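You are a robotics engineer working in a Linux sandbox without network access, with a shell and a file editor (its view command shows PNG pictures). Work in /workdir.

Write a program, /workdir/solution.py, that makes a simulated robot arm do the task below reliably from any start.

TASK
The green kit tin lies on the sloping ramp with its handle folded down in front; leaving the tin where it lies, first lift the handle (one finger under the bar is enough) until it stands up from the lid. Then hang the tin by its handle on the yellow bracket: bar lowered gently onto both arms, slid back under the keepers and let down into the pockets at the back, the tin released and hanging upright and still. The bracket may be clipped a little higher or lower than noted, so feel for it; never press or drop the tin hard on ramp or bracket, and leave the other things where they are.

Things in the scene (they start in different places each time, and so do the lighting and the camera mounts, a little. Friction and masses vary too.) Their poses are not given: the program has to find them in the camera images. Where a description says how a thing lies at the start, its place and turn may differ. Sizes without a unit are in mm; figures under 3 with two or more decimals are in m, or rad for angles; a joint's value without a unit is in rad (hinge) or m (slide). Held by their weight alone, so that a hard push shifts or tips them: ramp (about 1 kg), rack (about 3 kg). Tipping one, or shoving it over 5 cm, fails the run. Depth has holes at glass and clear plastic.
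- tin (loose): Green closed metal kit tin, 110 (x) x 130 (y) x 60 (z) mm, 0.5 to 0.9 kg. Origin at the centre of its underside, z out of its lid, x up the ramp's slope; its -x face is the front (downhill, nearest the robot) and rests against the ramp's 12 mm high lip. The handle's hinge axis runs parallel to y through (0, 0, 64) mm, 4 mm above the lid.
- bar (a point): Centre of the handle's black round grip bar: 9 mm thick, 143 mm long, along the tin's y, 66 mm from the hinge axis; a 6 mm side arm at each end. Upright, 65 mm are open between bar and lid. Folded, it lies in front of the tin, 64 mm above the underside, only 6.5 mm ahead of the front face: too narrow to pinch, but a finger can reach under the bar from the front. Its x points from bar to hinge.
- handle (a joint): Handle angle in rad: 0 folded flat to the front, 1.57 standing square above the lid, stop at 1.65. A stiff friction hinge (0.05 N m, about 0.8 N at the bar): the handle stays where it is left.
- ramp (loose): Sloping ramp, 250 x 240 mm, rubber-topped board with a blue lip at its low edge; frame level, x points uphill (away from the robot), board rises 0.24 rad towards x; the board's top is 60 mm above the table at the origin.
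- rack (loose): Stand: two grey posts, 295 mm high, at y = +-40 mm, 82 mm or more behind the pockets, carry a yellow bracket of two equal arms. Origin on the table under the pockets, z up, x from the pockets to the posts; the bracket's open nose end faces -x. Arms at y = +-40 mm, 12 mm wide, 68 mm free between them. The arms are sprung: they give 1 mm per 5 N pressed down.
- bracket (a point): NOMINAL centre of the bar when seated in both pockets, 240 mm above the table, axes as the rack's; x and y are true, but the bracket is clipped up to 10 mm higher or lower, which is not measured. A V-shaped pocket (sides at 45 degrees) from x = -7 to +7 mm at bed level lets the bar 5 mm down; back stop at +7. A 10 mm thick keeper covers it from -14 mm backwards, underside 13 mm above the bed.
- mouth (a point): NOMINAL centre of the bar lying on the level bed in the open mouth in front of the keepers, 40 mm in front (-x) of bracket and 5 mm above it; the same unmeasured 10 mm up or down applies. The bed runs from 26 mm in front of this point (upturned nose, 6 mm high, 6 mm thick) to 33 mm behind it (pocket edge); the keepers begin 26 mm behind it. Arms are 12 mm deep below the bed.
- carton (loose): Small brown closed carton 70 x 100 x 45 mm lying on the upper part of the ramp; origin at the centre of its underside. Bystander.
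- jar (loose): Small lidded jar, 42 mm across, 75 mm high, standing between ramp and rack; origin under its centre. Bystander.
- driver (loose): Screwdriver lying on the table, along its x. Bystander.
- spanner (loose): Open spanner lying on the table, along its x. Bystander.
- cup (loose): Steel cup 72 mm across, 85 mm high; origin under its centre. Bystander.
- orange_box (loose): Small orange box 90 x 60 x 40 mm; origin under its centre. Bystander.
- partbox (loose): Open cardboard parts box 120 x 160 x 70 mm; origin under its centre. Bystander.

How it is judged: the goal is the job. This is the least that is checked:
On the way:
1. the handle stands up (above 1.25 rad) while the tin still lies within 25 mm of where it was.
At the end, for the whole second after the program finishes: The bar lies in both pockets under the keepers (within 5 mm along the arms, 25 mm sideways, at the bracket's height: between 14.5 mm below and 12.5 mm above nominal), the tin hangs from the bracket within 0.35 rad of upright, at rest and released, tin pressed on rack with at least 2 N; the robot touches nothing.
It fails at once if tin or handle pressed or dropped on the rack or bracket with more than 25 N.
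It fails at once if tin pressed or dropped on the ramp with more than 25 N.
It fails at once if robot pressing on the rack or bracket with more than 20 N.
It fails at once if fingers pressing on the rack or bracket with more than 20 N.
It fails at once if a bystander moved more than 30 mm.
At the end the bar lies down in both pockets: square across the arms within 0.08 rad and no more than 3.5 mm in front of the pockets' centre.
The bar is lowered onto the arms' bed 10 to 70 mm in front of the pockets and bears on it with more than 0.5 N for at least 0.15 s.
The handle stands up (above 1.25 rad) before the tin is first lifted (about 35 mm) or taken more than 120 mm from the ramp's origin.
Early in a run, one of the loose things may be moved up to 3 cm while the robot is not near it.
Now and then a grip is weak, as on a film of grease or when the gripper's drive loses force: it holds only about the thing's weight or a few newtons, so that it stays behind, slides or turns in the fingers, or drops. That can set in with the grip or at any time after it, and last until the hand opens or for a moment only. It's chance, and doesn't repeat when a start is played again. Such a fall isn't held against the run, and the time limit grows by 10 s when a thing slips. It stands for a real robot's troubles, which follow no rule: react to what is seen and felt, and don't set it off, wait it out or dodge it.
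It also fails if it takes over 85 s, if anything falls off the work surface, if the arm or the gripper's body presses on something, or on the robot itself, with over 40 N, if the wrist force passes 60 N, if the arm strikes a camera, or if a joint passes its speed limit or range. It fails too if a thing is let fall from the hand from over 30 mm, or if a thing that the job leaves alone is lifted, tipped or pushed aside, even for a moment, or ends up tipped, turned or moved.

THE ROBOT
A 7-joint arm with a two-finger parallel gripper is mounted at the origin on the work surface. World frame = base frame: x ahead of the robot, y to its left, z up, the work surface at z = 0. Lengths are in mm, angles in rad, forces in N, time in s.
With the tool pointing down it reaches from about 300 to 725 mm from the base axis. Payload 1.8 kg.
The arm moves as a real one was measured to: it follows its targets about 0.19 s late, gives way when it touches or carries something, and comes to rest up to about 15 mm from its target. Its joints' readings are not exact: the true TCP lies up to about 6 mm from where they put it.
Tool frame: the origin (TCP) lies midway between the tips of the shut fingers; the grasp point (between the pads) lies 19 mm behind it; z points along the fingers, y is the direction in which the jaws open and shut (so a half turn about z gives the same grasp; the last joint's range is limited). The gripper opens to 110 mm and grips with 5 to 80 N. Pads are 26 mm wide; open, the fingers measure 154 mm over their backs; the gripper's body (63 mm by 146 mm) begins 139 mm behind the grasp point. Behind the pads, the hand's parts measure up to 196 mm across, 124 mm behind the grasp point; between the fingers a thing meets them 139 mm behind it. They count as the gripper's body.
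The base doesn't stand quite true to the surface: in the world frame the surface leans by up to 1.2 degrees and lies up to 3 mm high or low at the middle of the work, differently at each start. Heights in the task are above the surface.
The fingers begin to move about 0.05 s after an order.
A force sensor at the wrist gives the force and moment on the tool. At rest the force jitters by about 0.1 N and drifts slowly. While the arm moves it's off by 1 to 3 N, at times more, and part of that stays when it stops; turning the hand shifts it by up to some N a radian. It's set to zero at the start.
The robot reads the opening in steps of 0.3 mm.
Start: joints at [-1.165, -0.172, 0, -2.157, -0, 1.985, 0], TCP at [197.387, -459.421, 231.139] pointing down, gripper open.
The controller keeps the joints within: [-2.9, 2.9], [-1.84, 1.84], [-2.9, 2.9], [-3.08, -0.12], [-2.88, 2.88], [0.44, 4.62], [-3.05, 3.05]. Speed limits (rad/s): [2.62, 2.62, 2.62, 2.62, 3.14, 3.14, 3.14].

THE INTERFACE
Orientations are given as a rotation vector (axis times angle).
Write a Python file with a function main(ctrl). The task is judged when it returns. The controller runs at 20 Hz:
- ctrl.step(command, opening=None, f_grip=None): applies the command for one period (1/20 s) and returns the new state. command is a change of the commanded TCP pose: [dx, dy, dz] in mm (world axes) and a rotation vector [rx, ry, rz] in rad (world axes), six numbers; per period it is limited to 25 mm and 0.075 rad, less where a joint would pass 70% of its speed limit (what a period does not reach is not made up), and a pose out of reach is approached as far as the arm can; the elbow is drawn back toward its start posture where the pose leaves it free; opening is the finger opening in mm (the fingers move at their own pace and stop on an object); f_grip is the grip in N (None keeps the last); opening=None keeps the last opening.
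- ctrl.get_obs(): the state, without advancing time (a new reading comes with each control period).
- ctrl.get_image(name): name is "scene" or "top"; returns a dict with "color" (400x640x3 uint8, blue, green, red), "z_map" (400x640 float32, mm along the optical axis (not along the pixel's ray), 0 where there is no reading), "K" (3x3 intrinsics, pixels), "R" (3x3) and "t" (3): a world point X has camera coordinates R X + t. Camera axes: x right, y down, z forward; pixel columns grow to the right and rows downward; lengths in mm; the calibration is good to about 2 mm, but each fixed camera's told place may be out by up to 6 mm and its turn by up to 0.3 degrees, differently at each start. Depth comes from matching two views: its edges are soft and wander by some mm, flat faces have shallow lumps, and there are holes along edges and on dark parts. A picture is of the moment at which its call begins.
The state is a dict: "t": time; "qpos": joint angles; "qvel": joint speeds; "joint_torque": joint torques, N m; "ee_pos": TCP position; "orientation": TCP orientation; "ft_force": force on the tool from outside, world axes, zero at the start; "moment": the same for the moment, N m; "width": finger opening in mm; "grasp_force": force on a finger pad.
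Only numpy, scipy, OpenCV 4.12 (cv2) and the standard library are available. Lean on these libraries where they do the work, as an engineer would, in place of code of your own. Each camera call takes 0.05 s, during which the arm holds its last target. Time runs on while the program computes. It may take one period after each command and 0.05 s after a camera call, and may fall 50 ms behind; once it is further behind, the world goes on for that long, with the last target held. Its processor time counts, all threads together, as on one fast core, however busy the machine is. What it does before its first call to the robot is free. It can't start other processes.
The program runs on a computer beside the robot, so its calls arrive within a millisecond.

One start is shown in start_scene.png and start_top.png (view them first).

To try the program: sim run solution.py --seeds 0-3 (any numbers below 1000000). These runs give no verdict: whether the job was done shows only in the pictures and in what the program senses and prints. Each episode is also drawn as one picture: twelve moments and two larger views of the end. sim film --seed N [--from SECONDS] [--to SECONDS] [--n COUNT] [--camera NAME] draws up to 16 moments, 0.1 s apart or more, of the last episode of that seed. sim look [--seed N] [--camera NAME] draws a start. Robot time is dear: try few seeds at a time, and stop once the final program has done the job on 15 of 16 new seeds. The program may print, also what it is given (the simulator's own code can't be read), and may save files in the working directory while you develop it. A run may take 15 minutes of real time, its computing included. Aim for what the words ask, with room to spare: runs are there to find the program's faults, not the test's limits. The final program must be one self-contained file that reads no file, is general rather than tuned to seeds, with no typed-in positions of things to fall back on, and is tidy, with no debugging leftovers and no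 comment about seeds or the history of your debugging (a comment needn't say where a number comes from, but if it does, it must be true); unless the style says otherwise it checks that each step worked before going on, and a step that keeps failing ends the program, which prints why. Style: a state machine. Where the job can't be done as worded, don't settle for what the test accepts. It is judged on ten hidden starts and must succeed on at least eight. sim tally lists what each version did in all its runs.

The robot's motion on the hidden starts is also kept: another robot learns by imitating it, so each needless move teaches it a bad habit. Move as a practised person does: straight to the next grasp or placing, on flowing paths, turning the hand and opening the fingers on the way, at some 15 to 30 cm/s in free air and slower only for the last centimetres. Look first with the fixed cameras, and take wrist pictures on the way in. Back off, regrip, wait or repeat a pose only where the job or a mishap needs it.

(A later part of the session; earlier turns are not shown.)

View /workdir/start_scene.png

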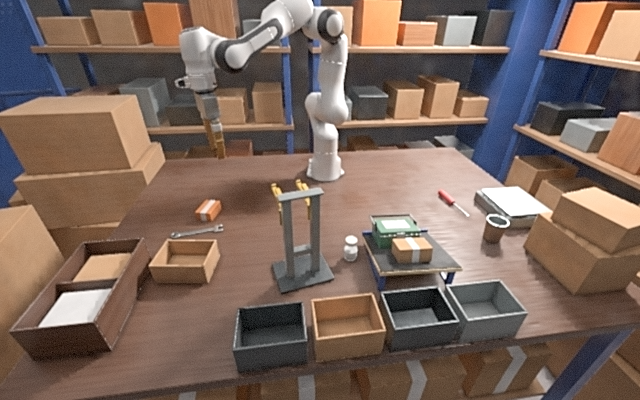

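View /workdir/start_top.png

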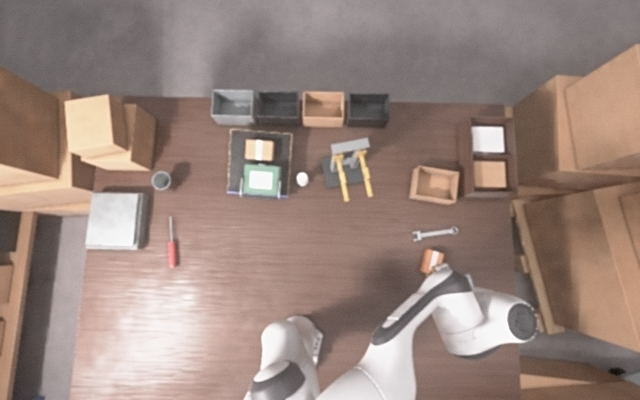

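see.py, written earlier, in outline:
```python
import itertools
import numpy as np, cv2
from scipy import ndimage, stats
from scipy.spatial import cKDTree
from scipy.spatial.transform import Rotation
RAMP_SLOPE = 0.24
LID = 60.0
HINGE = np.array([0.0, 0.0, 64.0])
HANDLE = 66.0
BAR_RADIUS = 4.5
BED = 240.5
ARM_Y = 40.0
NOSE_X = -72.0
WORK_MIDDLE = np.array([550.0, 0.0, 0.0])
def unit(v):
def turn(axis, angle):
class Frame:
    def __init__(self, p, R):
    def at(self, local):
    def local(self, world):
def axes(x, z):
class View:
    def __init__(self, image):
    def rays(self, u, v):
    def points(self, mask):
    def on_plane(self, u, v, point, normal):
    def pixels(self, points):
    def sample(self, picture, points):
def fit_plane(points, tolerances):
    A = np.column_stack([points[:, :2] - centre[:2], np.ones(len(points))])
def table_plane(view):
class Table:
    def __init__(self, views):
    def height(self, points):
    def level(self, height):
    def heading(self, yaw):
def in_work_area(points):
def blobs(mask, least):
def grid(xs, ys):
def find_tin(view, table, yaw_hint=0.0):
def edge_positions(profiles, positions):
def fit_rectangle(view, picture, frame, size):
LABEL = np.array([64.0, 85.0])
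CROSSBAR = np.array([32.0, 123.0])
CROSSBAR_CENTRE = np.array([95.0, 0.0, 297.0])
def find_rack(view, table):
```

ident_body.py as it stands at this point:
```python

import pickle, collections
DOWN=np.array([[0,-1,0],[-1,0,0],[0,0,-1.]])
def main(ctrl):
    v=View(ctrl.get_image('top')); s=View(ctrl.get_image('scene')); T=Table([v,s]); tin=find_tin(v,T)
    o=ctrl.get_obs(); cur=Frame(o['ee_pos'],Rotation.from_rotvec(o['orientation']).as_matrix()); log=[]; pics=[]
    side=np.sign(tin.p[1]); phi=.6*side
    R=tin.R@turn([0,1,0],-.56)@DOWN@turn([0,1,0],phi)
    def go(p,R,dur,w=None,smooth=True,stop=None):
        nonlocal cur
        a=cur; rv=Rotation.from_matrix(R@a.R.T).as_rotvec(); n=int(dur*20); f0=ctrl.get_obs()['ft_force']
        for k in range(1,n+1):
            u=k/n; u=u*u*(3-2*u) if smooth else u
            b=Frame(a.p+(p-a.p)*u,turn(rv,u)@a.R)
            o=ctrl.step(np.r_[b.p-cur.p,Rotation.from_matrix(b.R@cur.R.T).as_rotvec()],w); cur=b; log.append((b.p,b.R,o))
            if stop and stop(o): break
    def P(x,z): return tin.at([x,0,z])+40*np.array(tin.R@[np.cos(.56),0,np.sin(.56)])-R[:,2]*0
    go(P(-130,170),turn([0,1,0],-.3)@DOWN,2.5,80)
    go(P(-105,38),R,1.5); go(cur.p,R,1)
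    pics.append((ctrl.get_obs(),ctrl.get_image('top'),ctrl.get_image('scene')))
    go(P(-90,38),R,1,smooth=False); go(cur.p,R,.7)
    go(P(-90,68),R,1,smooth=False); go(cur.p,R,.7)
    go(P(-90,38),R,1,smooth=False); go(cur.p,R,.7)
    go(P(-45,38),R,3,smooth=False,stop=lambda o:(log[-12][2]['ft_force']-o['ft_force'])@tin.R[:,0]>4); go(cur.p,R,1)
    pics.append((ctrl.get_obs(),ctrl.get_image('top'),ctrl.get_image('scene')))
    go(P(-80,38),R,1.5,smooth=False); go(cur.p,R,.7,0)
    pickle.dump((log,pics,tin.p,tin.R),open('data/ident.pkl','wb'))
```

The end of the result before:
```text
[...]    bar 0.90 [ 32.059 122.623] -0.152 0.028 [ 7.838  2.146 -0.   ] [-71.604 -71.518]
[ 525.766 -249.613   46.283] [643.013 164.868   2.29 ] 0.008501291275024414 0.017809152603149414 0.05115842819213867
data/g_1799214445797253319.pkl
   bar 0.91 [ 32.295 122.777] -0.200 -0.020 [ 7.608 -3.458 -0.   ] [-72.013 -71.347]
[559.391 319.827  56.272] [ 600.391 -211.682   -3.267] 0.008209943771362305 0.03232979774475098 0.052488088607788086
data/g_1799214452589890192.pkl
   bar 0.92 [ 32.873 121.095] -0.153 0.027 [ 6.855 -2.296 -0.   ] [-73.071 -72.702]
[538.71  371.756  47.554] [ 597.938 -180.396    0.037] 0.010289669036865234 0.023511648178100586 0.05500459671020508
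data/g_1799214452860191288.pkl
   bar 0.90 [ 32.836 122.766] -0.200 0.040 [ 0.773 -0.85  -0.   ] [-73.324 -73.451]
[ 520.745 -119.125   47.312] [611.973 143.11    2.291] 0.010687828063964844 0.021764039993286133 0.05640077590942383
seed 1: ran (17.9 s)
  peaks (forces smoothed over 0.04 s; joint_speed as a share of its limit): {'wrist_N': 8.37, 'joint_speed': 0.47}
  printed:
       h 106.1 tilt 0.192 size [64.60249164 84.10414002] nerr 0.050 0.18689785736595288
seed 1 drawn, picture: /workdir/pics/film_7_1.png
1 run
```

```bash
cd /workdir; sed -i 's/(xs < 78)/(xs < 70)/' see.py; cat > l1.py <<'E'
from see import *
import pickle
np.set_printoptions(precision=1,suppress=True,linewidth=200,sign=' ')
log,pics,p,R=pickle.load(open('data/ident.pkl','rb'))
f=lambda a,n=1:' '.join('%6.*f'%(n,x) for x in a)
for k,(c,Rc,o) in enumerate(log):
    if (k<80 and k%4) or (k%2 and not 225<k<280): continue
    print('%5.2f'%o['t'],f((c-p)@R),'|',f((o['ee_pos']-c)@R),'|',f(Rotation.from_matrix(Rotation.from_rotvec(o['orientation']).as_matrix()@Rc.T).as_rotvec()*1000,0),'|',f(o['ft_force']@R),'|',f(o['moment'],2),'|',f(o['qpos'],2) if k%8==0 else '', '%.1f'%o['width'])
ims=[]
for o,a,b in pics:
    for i in (a,b):
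        v=View(i); c=v.pixels(o['ee_pos']); im=cv2.resize(cv2.getRectSubPix(v.color,(110,110),tuple(c.astype(float))),None,fx=7,fy=7,interpolation=cv2.INTER_CUBIC)
        H=Frame(o['ee_pos'],Rotation.from_rotvec(o['orientation']).as_matrix())
        for x in (-13,13):
          for y in (-40,40):
            q=(v.pixels(H.at([x,y,0]))-c)*7+385; cv2.circle(im,tuple(q.astype(int)),3,(255,0,0),-1)
        ims.append(im)
cv2.imwrite('a.png',np.vstack([np.hstack(ims[:2]),np.hstack(ims[2:])]))
E
python3 l1.py
```

View /workdir/a.png

View /workdir/pics/film_7_1.png

```text
 0.15 -364.5 -233.5  274.5 |   -0.3   -0.3    0.1 |     -0      0      0 |    0.0   -0.0    0.0 |  -0.01   0.00   0.00 |  -1.16  -0.17   0.00  -2.16   0.00   1.99  -0.00 110.4
 0.35 -357.3 -227.3  272.3 |   -7.2   -6.5    2.3 |     -2      8     12 |   -0.2    0.1    0.3 |  -0.02   0.03  -0.00 |  80.9
 0.55 -341.8 -213.8  267.5 |  -17.9  -17.7    5.3 |     -4     26     34 |    0.1    0.2    0.6 |  -0.09   0.06   0.01 |  -1.16  -0.17   0.01  -2.16   0.00   1.99   0.01 80.0
 0.75 -319.7 -194.6  260.6 |  -24.0  -24.0    6.3 |      2     39     48 |   -0.3    0.1   -1.5 |  -0.09   0.05  -0.00 |  80.0
 0.95 -292.7 -171.1  252.2 |  -27.0  -27.1    7.9 |      6     47     59 |   -0.1   -0.1    0.1 |  -0.08   0.08  -0.00 |  -1.13  -0.23   0.05  -2.23   0.05   1.99   0.11 80.0
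 1.15 -262.4 -144.7  242.8 |  -28.7  -29.8    9.0 |      5     50     66 |   -2.0   -0.7   -0.8 |  -0.08   0.15  -0.01 |  80.0
 1.35 -230.5 -116.9  232.9 |  -29.2  -30.8    9.2 |      3     52     70 |   -0.6   -0.2    0.8 |  -0.08   0.22  -0.01 |  -1.06  -0.33   0.10  -2.35   0.14   2.04   0.27 80.0
 1.55 -198.5  -89.1  223.0 |  -28.6  -30.3    8.9 |      2     53     71 |   -0.7    0.5    0.5 |  -0.08   0.29  -0.01 |  80.0
 1.75 -168.2  -62.7  213.6 |  -26.8  -28.4    8.3 |     -1     51     70 |   -1.4    0.4   -0.2 |  -0.06   0.36  -0.02 |  -0.97  -0.43   0.17  -2.46   0.25   2.12   0.46 80.0
 1.95 -141.2  -39.2  205.2 |  -23.9  -25.1    7.2 |     -3     48     65 |    0.1    0.5   -0.5 |  -0.05   0.43  -0.01 |  80.0
 2.15 -119.1  -20.0  198.4 |  -19.9  -20.7    5.8 |     -4     42     58 |   -0.8    1.3   -0.1 |  -0.03   0.48  -0.02 |  -0.86  -0.49   0.23  -2.55   0.33   2.22   0.65 80.0
 2.35 -103.6   -6.5  193.6 |  -14.6  -15.2    4.0 |     -5     36     48 |   -1.0    0.5    0.7 |   0.00   0.53  -0.01 |  80.0
 2.55  -96.4   -0.3  191.3 |   -7.9   -8.6    1.7 |     -4     28     36 |   -1.4    0.5    0.0 |   0.01   0.56  -0.01 |  -0.77  -0.51   0.26  -2.59   0.36   2.29   0.80 80.0
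 2.75  -95.4    0.0  187.6 |   -2.4   -2.6    3.1 |    -19     32     12 |   -1.2    0.2    0.8 |   0.02   0.58  -0.02 |  80.0
 2.95  -92.7   -0.0  173.0 |   -4.0   -1.0   15.9 |    -65     59    -41 |   -2.1    0.3    1.2 |  -0.04   0.64  -0.02 |  -0.71  -0.51   0.22  -2.61   0.37   2.32   0.82 80.0
 3.15  -88.5    0.0  151.0 |   -6.7    1.3   28.4 |    -96     75    -76 |   -1.2    0.2    1.5 |  -0.22   0.76  -0.01 |  80.0
 3.35  -83.6    0.0  125.2 |  -10.1    4.4   33.4 |   -106     81    -90 |   -3.1   -1.0    0.3 |  -0.48   0.92   0.00 |  -0.58  -0.40  -0.02  -2.63   0.60   2.35   0.44 80.0
 3.55  -78.7    0.0   99.5 |  -14.8    5.9   30.8 |   -115     81   -101 |   -2.7   -0.2   -1.2 |  -0.84   1.09   0.00 |  80.0
 3.75  -74.6    0.0   77.5 |  -14.0   10.4   29.2 |    -99     76    -86 |   -0.5   -0.9   -1.3 |  -1.11   1.12   0.02 |  -0.53  -0.11  -0.22  -2.52   0.92   2.19  -0.11 80.0
 3.95  -71.8    0.0   62.9 |   -9.9    9.6   21.5 |    -76     60    -57 |   -3.1   -1.2   -3.1 |  -1.35   1.08  -0.01 |  80.0
 4.15  -71.1    0.0   59.2 |   -9.2    4.8    4.9 |    -38     36    -19 |   -1.1   -1.9   -1.7 |  -1.56   1.11  -0.01 |  -0.61   0.20  -0.22  -2.32   1.03   1.97  -0.38 80.0
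 4.25  -71.1    0.0   59.2 |   -9.3    2.6   -2.5 |    -27     30     -7 |   -1.6   -2.1   -2.6 |  -1.61   1.12  -0.02 |  80.0
 4.35  -71.1    0.0   59.2 |   -8.6    1.4   -6.3 |    -23     28     -2 |   -1.4   -1.2   -1.9 |  -1.60   1.12  -0.00 |  80.0
 4.45  -71.1    0.0   59.2 |   -6.8    1.2   -6.5 |    -21     25     -0 |   -1.5   -1.1   -1.4 |  -1.56   1.09  -0.00 |  80.0
 4.55  -71.1    0.0   59.2 |   -4.9    1.0   -5.6 |    -21     21      1 |   -0.7   -1.1   -1.4 |  -1.54   1.07  -0.01 |  -0.67   0.26  -0.17  -2.27   1.04   1.95  -0.41 80.0
 4.65  -71.1    0.0   59.2 |   -3.6    1.0   -4.9 |    -19     18      1 |   -1.0   -1.5   -1.3 |  -1.54   1.07  -0.01 |  80.0
 4.75  -71.1    0.0   59.2 |   -2.9    1.0   -4.4 |    -17     16      0 |   -1.1   -0.8   -1.4 |  -1.53   1.09   0.00 |  80.0
 4.85  -71.1    0.0   59.2 |   -2.5    1.1   -3.9 |    -15     14     -0 |   -1.0   -0.9   -1.3 |  -1.54   1.09   0.02 |  80.0
 4.95  -71.1    0.0   59.2 |   -2.0    1.3   -3.5 |    -12     12     -1 |   -1.5   -1.3   -1.3 |  -1.55   1.09   0.01 |  -0.72   0.26  -0.12  -2.27   1.04   1.95  -0.41 80.0
 5.05  -71.1    0.0   59.2 |   -1.4    1.4   -3.0 |    -10     10     -2 |   -1.5   -1.0   -1.2 |  -1.54   1.10   0.01 |  80.0
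 5.25  -70.4    0.0   59.2 |   -1.2    1.8   -2.2 |     -7      7     -2 |   -1.3   -0.7   -1.5 |  -1.54   1.10   0.01 |  80.0
 5.35  -68.9    0.0   59.2 |   -2.5    1.9   -2.0 |     -6      6     -3 |   -1.5   -1.1   -1.3 |  -1.55   1.11   0.01 |  80.0
 5.45  -67.4    0.0   59.2 |   -3.1    2.3   -1.6 |     -5      4     -2 |   -1.4   -1.1   -1.4 |  -1.57   1.11   0.02 |  -0.76   0.26  -0.08  -2.27   1.04   1.95  -0.41 80.0
 5.55  -65.9   -0.0   59.2 |   -3.1    2.9   -1.0 |     -4      2      0 |   -1.0   -1.1   -1.3 |  -1.56   1.11   0.01 |  80.0
 5.65  -64.4    0.0   59.2 |   -3.0    3.5   -0.4 |     -3     -1      2 |   -1.4   -1.0   -1.8 |  -1.56   1.11   0.01 |  80.0
 5.75  -62.9    0.0   59.2 |   -2.8    4.0    0.3 |     -3     -4      4 |   -1.2   -0.5   -1.5 |  -1.56   1.11   0.01 |  80.0
 5.85  -61.4    0.0   59.2 |   -2.7    4.5    1.0 |     -2     -7      6 |   -1.4   -1.0   -1.5 |  -1.57   1.11   0.01 |  -0.79   0.26  -0.04  -2.27   1.04   1.95  -0.41 80.0
 5.95  -59.9    0.0   59.2 |   -2.7    4.9    1.6 |     -2    -10      8 |   -1.8   -0.7   -1.6 |  -1.56   1.11   0.01 |  80.0
 6.05  -58.4   -0.0   59.2 |   -2.8    5.3    2.3 |     -2    -12     10 |   -1.2   -1.3   -1.1 |  -1.57   1.11   0.00 |  80.0
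 6.15  -56.9    0.0   59.2 |   -2.8    5.7    2.9 |     -1    -14     11 |   -1.3   -0.8   -1.6 |  -1.57   1.12   0.01 |  80.0
 6.25  -56.1    0.0   59.2 |   -2.0    6.1    3.6 |      0    -16     12 |   -1.4   -0.6   -1.1 |  -1.56   1.11   0.01 |  -0.81   0.26  -0.01  -2.26   1.04   1.95  -0.41 80.0
 6.35  -56.1    0.0   59.2 |   -0.6    6.2    4.0 |      0    -16     12 |   -1.7   -0.9   -1.7 |  -1.57   1.11   0.00 |  80.0
 6.45  -56.1    0.0   59.2 |    0.4    6.3    4.2 |      1    -17     12 |   -1.3   -1.0   -1.5 |  -1.56   1.10   0.00 |  80.0
 6.55  -56.1    0.0   59.2 |    0.8    6.2    4.3 |      1    -17     11 |   -1.2   -0.7   -1.4 |  -1.57   1.12   0.01 |  80.0
 6.65  -56.1    0.0   59.2 |    1.1    6.0    4.5 |      1    -18     10 |   -1.2   -1.0   -1.4 |  -1.57   1.12   0.02 |  -0.84   0.26   0.02  -2.26   1.04   1.95  -0.40 80.0
 6.75  -56.1    0.0   59.2 |    1.3    5.7    4.7 |      2    -19      9 |   -1.2   -0.9   -1.4 |  -1.57   1.13   0.01 |  80.0
 6.85  -56.1    0.0   59.2 |    1.6    5.5    4.8 |      2    -20      8 |   -1.3   -0.7   -1.6 |  -1.57   1.13   0.01 |  80.0
 6.95  -56.1    0.0   60.7 |    1.9    5.4    3.4 |      2    -20      8 |   -1.3   -0.7   -1.4 |  -1.57   1.12   0.02 |  80.0
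 7.05  -56.1    0.0   63.7 |    2.2    5.3    0.7 |      3    -21      7 |   -1.0   -1.0   -1.7 |  -1.57   1.13   0.02 |  -0.86   0.26   0.04  -2.26   1.04   1.95  -0.40 80.0
 7.15  -56.1    0.0   66.7 |    2.3    5.2   -2.0 |      4    -21      6 |   -1.3   -0.7   -1.4 |  -1.57   1.13   0.01 |  80.0
 7.25  -56.1    0.0   69.7 |    2.4    4.5   -4.6 |      4    -20      5 |   -1.5   -1.0   -1.5 |  -1.56   1.14   0.02 |  80.0
 7.35  -56.1    0.0   72.7 |    2.5    3.4   -7.0 |      3    -19      4 |   -1.8   -1.2   -1.3 |  -1.58   1.13  -0.00 |  80.0
 7.45  -56.1   -0.0   75.7 |    2.6    2.2   -8.9 |      2    -18      4 |   -1.3   -1.0   -1.3 |  -1.58   1.14   0.00 |  -0.88   0.26   0.06  -2.25   1.03   1.95  -0.39 80.0
 7.55  -56.1    0.0   78.7 |    2.8    1.2  -10.1 |      0    -18      3 |   -1.7   -1.2   -1.4 |  -1.57   1.15   0.01 |  80.0
 7.65  -56.1   -0.0   81.7 |    3.2    0.0  -10.8 |     -3    -17      1 |   -1.4   -1.4   -1.4 |  -1.56   1.14   0.02 |  80.0
 7.75  -56.1    0.0   84.7 |    3.7   -1.2  -11.3 |     -6    -17     -0 |   -1.4   -1.6   -0.7 |  -1.56   1.12   0.01 |  80.0
 7.85  -56.1    0.0   87.7 |    4.2   -2.5  -11.7 |    -10    -17     -1 |   -1.7   -0.5   -1.3 |  -1.54   1.13   0.01 |  -0.89   0.24   0.07  -2.25   1.02   1.95  -0.37 80.0
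 7.95  -56.1    0.0   89.2 |    4.6   -3.7  -10.8 |    -13    -16     -3 |   -0.8   -1.1   -1.2 |  -1.54   1.13   0.01 |  80.0
 8.05  -56.1    0.0   89.2 |    5.0   -4.7   -8.5 |    -16    -16     -4 |   -1.6   -0.6   -1.3 |  -1.52   1.12   0.00 |  80.0
 8.15  -56.1    0.0   89.2 |    5.4   -5.4   -7.0 |    -17    -17     -5 |   -1.1   -1.1   -1.0 |  -1.51   1.13   0.01 |  80.0
 8.25  -56.1    0.0   89.2 |    5.5   -5.5   -6.4 |    -18    -17     -5 |   -1.3   -0.9   -1.2 |  -1.52   1.13   0.00 |  -0.90   0.22   0.08  -2.25   1.01   1.95  -0.36 80.0
 8.35  -56.1    0.0   89.2 |    5.5   -5.4   -6.4 |    -17    -17     -4 |   -1.3   -1.0   -1.3 |  -1.53   1.13   0.01 |  80.0
 8.45  -56.1    0.0   89.2 |    5.5   -5.3   -6.3 |    -17    -17     -4 |   -1.2   -0.8   -1.5 |  -1.53   1.14   0.02 |  80.0
 8.55  -56.1    0.0   89.2 |    5.5   -5.3   -6.3 |    -17    -17     -4 |   -1.3   -0.8   -1.2 |  -1.53   1.13   0.01 |  80.0
 8.65  -56.1    0.0   87.7 |    5.5   -5.2   -4.7 |    -17    -17     -4 |   -1.4   -0.9   -1.3 |  -1.53   1.14   0.01 |  -0.91   0.22   0.09  -2.25   1.01   1.95  -0.36 80.0
 8.75  -56.1    0.0   84.7 |    5.6   -5.2   -1.6 |    -17    -17     -4 |   -1.3   -1.0   -1.3 |  -1.54   1.14   0.01 |  80.0
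 8.85  -56.1   -0.0   81.7 |    5.7   -4.9    1.4 |    -16    -17     -3 |   -1.3   -1.1   -1.1 |  -1.54   1.13   0.00 |  80.0
 8.95  -56.1    0.0   78.7 |    5.6   -3.9    4.2 |    -15    -17     -3 |   -1.5   -1.0   -1.4 |  -1.54   1.14  -0.00 |  80.0
 9.05  -56.1   -0.0   75.7 |    5.3   -2.6    6.5 |    -13    -15     -2 |   -1.1   -1.1   -1.5 |  -1.53   1.12   0.01 |  -0.91   0.22   0.09  -2.26   1.01   1.95  -0.36 80.0
 9.15  -56.1    0.0   72.7 |    4.9   -1.3    8.2 |    -10    -14     -1 |   -1.1   -1.2   -0.8 |  -1.54   1.11   0.01 |  80.0
 9.25  -56.1    0.0   69.7 |    4.3    0.1    9.3 |     -6    -11      0 |   -0.8   -0.9   -1.1 |  -1.55   1.11   0.00 |  80.0
 9.35  -56.1    0.0   66.7 |    3.5    1.7   10.1 |     -1     -8      1 |   -1.6   -1.2   -1.1 |  -1.56   1.11   0.01 |  80.0
 9.45  -56.1    0.0   63.7 |    2.7    3.2   10.7 |      4     -5      2 |   -1.5   -0.7   -1.4 |  -1.56   1.11   0.02 |  -0.92   0.24   0.10  -2.26   1.01   1.95  -0.36 80.0
 9.55  -56.1    0.0   60.7 |    1.9    4.1   10.9 |      6     -1      1 |   -1.0   -0.6   -1.2 |  -1.57   1.11   0.02 |  80.0
 9.65  -56.1    0.0   59.2 |    1.2    4.6    9.3 |      7      2      1 |   -1.2   -1.3   -1.4 |  -1.58   1.10   0.01 |  80.0
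 9.75  -56.1    0.0   59.2 |    0.5    5.2    6.5 |      8      5      1 |   -1.2   -0.9   -1.1 |  -1.59   1.11   0.01 |  80.0
 9.85  -56.1    0.0   59.2 |    0.1    5.8    4.8 |      9      6      2 |   -1.5   -1.0   -1.3 |  -1.59   1.11   0.01 |  -0.92   0.26   0.12  -2.26   1.01   1.97  -0.36 80.0
 9.95  -56.1    0.0   59.2 |   -0.0    6.0    4.3 |      9      6      2 |   -1.7   -1.0   -1.6 |  -1.59   1.11   0.01 |  80.0
10.05  -56.1    0.0   59.2 |    0.0    5.9    4.4 |      9      6      2 |   -1.4   -0.9   -1.4 |  -1.58   1.11   0.02 |  80.0
10.15  -56.1    0.0   59.2 |    0.1    5.8    4.5 |     10      5      1 |   -1.4   -1.1   -1.2 |  -1.58   1.09   0.01 |  80.0
10.25  -56.1    0.0   59.2 |    0.2    5.7    4.6 |     10      5      1 |   -1.4   -1.2   -1.4 |  -1.57   1.11   0.01 |  -0.93   0.26   0.12  -2.26   1.01   1.97  -0.36 80.0
10.35  -55.4   -0.0   59.2 |   -0.4    5.6    4.7 |     10      5      1 |   -1.5   -1.2   -1.4 |  -1.58   1.11   0.01 |  80.0
10.45  -53.9    0.0   59.2 |   -1.8    5.6    4.7 |      9      4      1 |   -1.3   -1.0   -1.2 |  -1.58   1.09   0.01 |  80.0
10.55  -52.4   -0.0   59.2 |   -2.9    5.8    4.6 |      9      4      1 |   -1.4   -1.2   -1.6 |  -1.58   1.11   0.01 |  80.0
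10.65  -50.9    0.0   59.2 |   -3.5    6.2    4.5 |      8      3      3 |   -1.3   -1.1   -1.6 |  -1.57   1.11   0.02 |  -0.94   0.26   0.13  -2.26   1.01   1.97  -0.36 80.0
10.75  -49.4   -0.0   59.2 |   -3.8    6.5    4.6 |      6      2      5 |   -1.2   -1.0   -1.7 |  -1.58   1.10   0.01 |  80.0
10.85  -47.9    0.0   59.2 |   -4.0    6.7    4.8 |      4      0      7 |   -1.3   -0.6   -1.1 |  -1.57   1.10   0.01 |  80.0
10.95  -46.4   -0.0   59.2 |   -4.2    6.8    4.9 |      3     -1      8 |   -0.9   -0.8   -1.2 |  -1.57   1.10   0.02 |  80.0
11.05  -44.9    0.0   59.2 |   -4.5    6.8    4.9 |      1     -2     10 |   -1.4   -0.8   -1.2 |  -1.57   1.09   0.02 |  -0.94   0.26   0.14  -2.25   1.01   1.98  -0.36 80.0
11.15  -43.4   -0.0   59.2 |   -4.8    6.8    4.8 |      0     -3     12 |   -1.2   -1.1   -1.8 |  -1.57   1.09   0.01 |  80.0
11.25  -41.9    0.0   59.2 |   -5.1    6.8    4.7 |     -1     -5     13 |   -1.1   -1.1   -1.3 |  -1.58   1.09   0.00 |  80.0
11.35  -40.4   -0.0   59.2 |   -5.4    6.9    4.5 |     -2     -6     15 |   -1.0   -0.8   -1.5 |  -1.57   1.09   0.01 |  80.0
11.45  -38.9    0.0   59.2 |   -5.7    6.9    4.4 |     -3     -7     16 |   -1.2   -1.3   -1.5 |  -1.58   1.09   0.01 |  -0.94   0.27   0.15  -2.24   1.01   1.98  -0.36 80.0
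11.55  -37.4   -0.0   59.2 |   -5.9    6.9    4.3 |     -4     -8     18 |   -1.1   -1.2   -1.2 |  -1.58   1.09   0.01 |  80.0
11.60  -36.6   -0.0   59.2 |   -6.1    6.9    4.3 |     -5     -9     19 |   -1.5   -0.9   -1.4 |  -1.57   1.09   0.01 |  80.0
11.65  -35.9    0.0   59.2 |   -6.2    6.9    4.3 |     -5     -9     19 |   -1.4   -1.3   -1.4 |  -1.58   1.09   0.01 |  80.0
11.70  -35.1    0.0   59.2 |   -6.3    6.9    4.3 |     -5     -9     19 |   -1.6   -1.1   -1.8 |  -1.58   1.09   0.01 |  80.0
11.75  -34.4    0.0   59.2 |   -6.4    6.8    4.3 |     -5     -9     20 |   -1.2   -1.1   -1.5 |  -1.58   1.10   0.02 |  80.0
11.80  -33.6    0.0   59.2 |   -6.4    6.8    4.3 |     -5     -9     20 |   -1.3   -1.0   -1.5 |  -1.58   1.09   0.01 |  80.0
11.85  -32.9    0.0   59.2 |   -6.5    6.8    4.3 |     -5     -9     20 |   -1.5   -1.2   -1.0 |  -1.58   1.09   0.01 |  -0.94   0.28   0.16  -2.23   1.01   1.99  -0.36 80.0
11.90  -32.1   -0.0   59.2 |   -6.6    6.8    4.3 |     -5     -9     20 |   -1.3   -0.9   -1.1 |  -1.57   1.09   0.01 |  80.0
11.95  -31.4   -0.0   59.2 |   -6.7    6.8    4.3 |     -5     -9     20 |   -1.1   -1.3   -1.2 |  -1.58   1.08   0.01 |  80.0
12.00  -30.6    0.0   59.2 |   -6.7    6.7    4.3 |     -6     -9     20 |   -1.0   -1.6   -1.7 |  -1.58   1.09   0.01 |  80.0
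12.05  -29.9    0.0   59.2 |   -6.8    6.7    4.3 |     -6     -9     20 |   -1.0   -1.3   -1.4 |  -1.58   1.09   0.01 |  80.0
12.10  -29.1    0.0   59.2 |   -6.9    6.7    4.3 |     -6     -9     20 |   -1.0   -1.0   -1.8 |  -1.57   1.09   0.01 |  80.0
12.15  -28.4   -0.0   59.2 |   -7.0    6.7    4.3 |     -6     -9     21 |   -1.2   -1.1   -1.6 |  -1.58   1.08   0.01 |  80.0
12.20  -27.6    0.0   59.2 |   -7.1    6.7    4.3 |     -6     -9     21 |   -1.2   -0.8   -1.3 |  -1.57   1.09  -0.00 |  80.0
12.25  -26.9    0.0   59.2 |   -7.2    6.6    4.3 |     -6     -8     21 |   -1.2   -0.8   -1.3 |  -1.58   1.08   0.01 |  -0.94   0.28   0.17  -2.22   1.01   1.99  -0.35 80.0
12.30  -26.1    0.0   59.2 |   -7.2    6.6    4.4 |     -6     -8     21 |   -1.0   -1.0   -1.1 |  -1.57   1.08   0.01 |  80.0
12.35  -25.4    0.0   59.2 |   -7.3    6.6    4.4 |     -6     -8     21 |   -1.1   -1.2   -1.5 |  -1.58   1.09   0.01 |  80.0
12.40  -24.6   -0.0   59.2 |   -7.4    6.6    4.4 |     -6     -8     21 |   -1.2   -1.3   -1.1 |  -1.58   1.09   0.01 |  80.0
12.45  -23.9    0.0   59.2 |   -7.5    6.5    4.4 |     -6     -8     21 |   -1.2   -1.1   -1.1 |  -1.58   1.09   0.01 |  80.0
12.50  -23.1    0.0   59.2 |   -7.6    6.5    4.4 |     -6     -8     21 |   -1.4   -0.8   -0.8 |  -1.58   1.09   0.01 |  80.0
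12.55  -22.4   -0.0   59.2 |   -7.6    6.5    4.4 |     -6     -8     21 |   -1.0   -1.0   -0.9 |  -1.58   1.09   0.00 |  80.0
12.60  -21.6    0.0   59.2 |   -7.7    6.4    4.4 |     -6     -8     21 |   -1.2   -0.7   -0.9 |  -1.57   1.08   0.00 |  80.0
12.65  -20.9    0.0   59.2 |   -7.8    6.4    4.4 |     -6     -8     21 |   -1.1   -0.7   -0.8 |  -1.57   1.09   0.01 |  -0.94   0.29   0.18  -2.21   1.01   1.99  -0.34 80.0
12.70  -20.1    0.0   59.2 |   -7.9    6.4    4.5 |     -6     -8     21 |   -1.3   -0.8   -0.6 |  -1.57   1.09   0.01 |  80.0
12.75  -19.4    0.0   59.2 |   -8.0    6.3    4.5 |     -6     -8     21 |   -1.6   -1.1   -0.8 |  -1.58   1.08   0.01 |  80.0
12.80  -18.6   -0.0   59.2 |   -8.0    6.3    4.5 |     -6     -8     22 |   -1.3   -1.0   -1.2 |  -1.58   1.08   0.01 |  80.0
12.85  -17.9    0.0   59.2 |   -8.1    6.3    4.5 |     -6     -8     22 |   -1.1   -0.8   -1.3 |  -1.58   1.08   0.01 |  80.0
12.90  -17.1    0.0   59.2 |   -8.2    6.3    4.5 |     -6     -8     22 |   -0.7   -0.9   -1.5 |  -1.58   1.08   0.01 |  80.0
12.95  -16.4    0.0   59.2 |   -8.3    6.2    4.5 |     -6     -8     22 |   -1.0   -0.8   -1.0 |  -1.58   1.09   0.01 |  80.0
13.00  -15.6    0.0   59.2 |   -8.4    6.2    4.6 |     -6     -8     22 |   -1.2   -1.5   -1.1 |  -1.58   1.09   0.01 |  80.0
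13.05  -14.9    0.0   59.2 |   -8.5    6.1    4.6 |     -6     -8     22 |   -1.5   -0.9   -1.1 |  -1.59   1.13   0.05 |  -0.94   0.29   0.19  -2.20   1.01   2.00  -0.33 80.0
13.10  -14.1    0.0   59.2 |   -8.7    6.1    4.6 |     -6     -7     22 |   -2.1   -0.8   -1.2 |  -1.64   1.32   0.20 |  80.0
13.15  -13.4   -0.0   59.2 |   -9.1    6.2    4.4 |     -5     -7     21 |   -2.8   -0.9   -0.8 |  -1.66   1.46   0.32 |  80.0
13.20  -12.6    0.0   59.2 |   -9.8    6.2    4.3 |     -5     -6     21 |   -3.2   -1.2   -0.6 |  -1.63   1.49   0.36 |  80.0
13.25  -11.9    0.0   59.2 |  -10.5    6.1    4.3 |     -4     -6     20 |   -3.1   -0.9   -0.6 |  -1.61   1.52   0.40 |  80.0
13.30  -11.1    0.0   59.2 |  -11.1    6.1    4.3 |     -4     -5     20 |   -3.4   -0.8   -0.4 |  -1.62   1.60   0.48 |  80.0
13.35  -11.1    0.0   59.2 |  -10.9    6.1    4.3 |     -4     -5     20 |   -3.8   -1.0   -0.5 |  -1.67   1.72   0.56 |  80.0
13.40  -11.1    0.0   59.2 |  -10.8    6.1    4.3 |     -3     -4     19 |   -4.3   -1.2   -0.3 |  -1.69   1.80   0.62 |  80.0
13.45  -11.1    0.0   59.2 |  -10.8    6.1    4.3 |     -3     -4     19 |   -4.4   -1.3   -0.2 |  -1.68   1.81   0.64 |  -0.94   0.29   0.19  -2.19   1.01   2.00  -0.32 80.0
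13.50  -11.1    0.0   59.2 |  -10.8    6.0    4.3 |     -3     -4     18 |   -4.4   -1.1   -0.1 |  -1.67   1.79   0.63 |  80.0
13.55  -11.1    0.0   59.2 |  -10.8    6.0    4.3 |     -3     -3     18 |   -4.3   -1.1   -0.2 |  -1.67   1.78   0.63 |  80.0
13.60  -11.1    0.0   59.2 |  -10.8    6.0    4.3 |     -3     -3     18 |   -4.3   -1.1   -0.2 |  -1.67   1.79   0.62 |  80.0
13.65  -11.1    0.0   59.2 |  -10.8    6.0    4.3 |     -3     -3     18 |   -4.2   -1.1   -0.3 |  -1.68   1.79   0.63 |  80.0
13.70  -11.1    0.0   59.2 |  -10.8    6.0    4.3 |     -3     -3     18 |   -4.4   -1.1   -0.3 |  -1.67   1.78   0.63 |  80.0
13.75  -11.1    0.0   59.2 |  -10.8    6.0    4.2 |     -3     -3     18 |   -4.3   -1.1   -0.2 |  -1.67   1.79   0.63 |  80.0
13.80  -11.1    0.0   59.2 |  -10.8    6.0    4.2 |     -3     -3     18 |   -4.3   -1.1   -0.2 |  -1.67   1.79   0.63 |  80.0
13.85  -11.1    0.0   59.2 |  -10.7    6.0    4.2 |     -3     -3     18 |   -4.4   -1.1   -0.3 |  -1.67   1.79   0.64 |  -0.94   0.29   0.19  -2.19   1.01   2.00  -0.32 80.0
13.90  -11.1    0.0   59.2 |  -10.7    6.0    4.2 |     -3     -3     18 |   -4.4   -1.0   -0.2 |  -1.67   1.80   0.64 |  80.0
13.95  -11.1    0.0   59.2 |  -10.7    6.0    4.2 |     -3     -3     18 |   -4.4   -1.1   -0.2 |  -1.67   1.81   0.64 |  80.0
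14.00  -11.1    0.0   59.2 |  -10.7    6.0    4.2 |     -3     -3     18 |   -4.4   -1.1   -0.2 |  -1.66   1.81   0.65 |  80.0
14.05  -11.1    0.0   59.2 |  -10.7    6.0    4.2 |     -3     -3     18 |   -4.4   -1.1   -0.2 |  -1.66   1.81   0.65 |  80.0
14.10  -11.1    0.0   59.2 |  -10.7    6.0    4.2 |     -3     -3     18 |   -4.6   -1.0   -0.1 |  -1.66   1.81   0.65 |  80.0
14.15  -11.1    0.0   59.2 |  -10.7    6.0    4.2 |     -3     -3     18 |   -4.4   -1.1   -0.2 |  -1.66   1.81   0.66 |  80.0
14.20  -11.1    0.0   59.2 |  -10.7    6.0    4.2 |     -3     -3     18 |   -4.4   -1.1   -0.2 |  -1.67   1.82   0.66 |  80.0
14.25  -11.1    0.0   59.2 |  -10.7    6.0    4.2 |     -3     -3     18 |   -4.5   -1.1    0.0 |  -1.66   1.82   0.67 |  -0.94   0.29   0.19  -2.19   1.01   2.00  -0.32 80.0
14.45  -12.3    0.0   59.2 |   -9.5    6.0    4.2 |     -3     -3     18 |   -4.8   -1.1    0.0 |  -1.65   1.83   0.68 |  80.0
14.55  -14.6    0.0   59.2 |   -7.2    6.0    4.2 |     -3     -3     18 |   -4.6   -1.1   -0.0 |  -1.66   1.83   0.68 |  80.0
14.65  -16.9    0.0   59.2 |   -4.9    6.0    4.2 |     -3     -3     18 |   -4.5   -1.2    0.0 |  -1.64   1.81   0.67 |  80.0
14.75  -19.3   -0.0   59.2 |   -2.7    5.8    4.1 |     -3     -3     17 |   -3.8   -0.7   -0.2 |  -1.47   1.68   0.64 |  -0.94   0.29   0.19  -2.19   1.01   2.00  -0.32 80.0
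14.85  -21.6    0.0   59.2 |   -0.6    5.6    4.0 |     -2     -2     17 |   -3.0   -0.4   -0.3 |  -1.46   1.51   0.48 |  80.0
14.95  -23.9    0.0   59.2 |    1.4    5.3    3.8 |     -2     -2     16 |   -2.4   -0.4   -0.9 |  -1.44   1.32   0.32 |  80.0
15.05  -26.3    0.0   59.2 |    3.3    4.8    3.6 |     -1     -2     14 |   -1.6   -0.6   -1.3 |  -1.52   1.18   0.13 |  80.0
15.15  -28.6    0.0   59.2 |    5.0    3.8    3.6 |     -1     -2     12 |   -1.5   -1.3   -1.4 |  -1.57   1.11   0.02 |  -0.94   0.30   0.19  -2.19   1.01   2.00  -0.32 80.0
15.25  -30.9    0.0   59.2 |    6.6    2.6    3.6 |     -1     -1     10 |   -1.3   -1.0   -1.7 |  -1.56   1.09   0.00 |  80.0
15.35  -33.3   -0.0   59.2 |    7.7    1.6    3.5 |      0     -0      6 |   -0.9   -1.3   -1.5 |  -1.57   1.09  -0.00 |  80.0
15.45  -35.6    0.0   59.2 |    8.4    1.1    3.1 |      2      1      3 |   -1.3   -1.2   -1.3 |  -1.57   1.09   0.01 |  80.0
15.55  -37.9    0.0   59.2 |    8.9    0.8    2.6 |      3      3      1 |   -1.4   -0.9   -1.5 |  -1.56   1.10   0.01 |  -0.96   0.30   0.19  -2.20   1.01   2.00  -0.32 80.0
15.65  -40.3   -0.0   59.2 |    9.3    0.7    2.0 |      4      3     -0 |   -1.6   -1.0   -1.7 |  -1.57   1.10   0.01 |  80.0
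15.75  -42.6   -0.0   59.2 |    9.8    0.5    1.4 |      5      3     -1 |   -1.5   -0.5   -1.9 |  -1.57   1.10   0.01 |  80.0
15.85  -44.9   -0.0   59.2 |   10.2    0.3    0.8 |      5      2     -2 |   -1.4   -0.9   -1.3 |  -1.56   1.11   0.01 |  80.0
15.95  -46.1   -0.0   59.2 |    9.4   -0.0    0.2 |      5      2     -3 |   -1.3   -1.2   -1.3 |  -1.57   1.12   0.01 |  -0.97   0.30   0.19  -2.21   1.01   2.00  -0.33 80.0
16.05  -46.1   -0.0   59.2 |    7.6   -0.4   -0.3 |      5      2     -4 |   -1.8   -1.2   -1.5 |  -1.58   1.13   0.01 |  54.0
16.15  -46.1   -0.0   59.2 |    3.4   -0.1   -1.8 |      3      6     -1 |   -8.3   -1.2    5.7 |  -0.61   1.60   1.50 |  14.9
16.25  -46.1   -0.0   59.2 |    2.2    0.4   -0.3 |      7      4      0 |   -1.3   -0.1   -0.9 |  -1.45   1.23   0.24 |  6.1
16.35  -46.1   -0.0   59.2 |    2.2    0.5   -0.3 |      7      4      0 |   -1.0   -0.8   -0.7 |  -1.51   1.13   0.07 |  -0.98   0.29   0.19  -2.22   1.00   1.99  -0.34 6.1
16.45  -46.1   -0.0   59.2 |    2.2    0.5   -0.3 |      7      4      0 |   -0.8   -0.8   -0.7 |  -1.47   1.08   0.05 |  6.1
16.55  -46.1   -0.0   59.2 |    2.2    0.5   -0.3 |      7      4      0 |   -1.1   -0.7   -0.7 |  -1.48   1.10   0.05 |  6.1
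```

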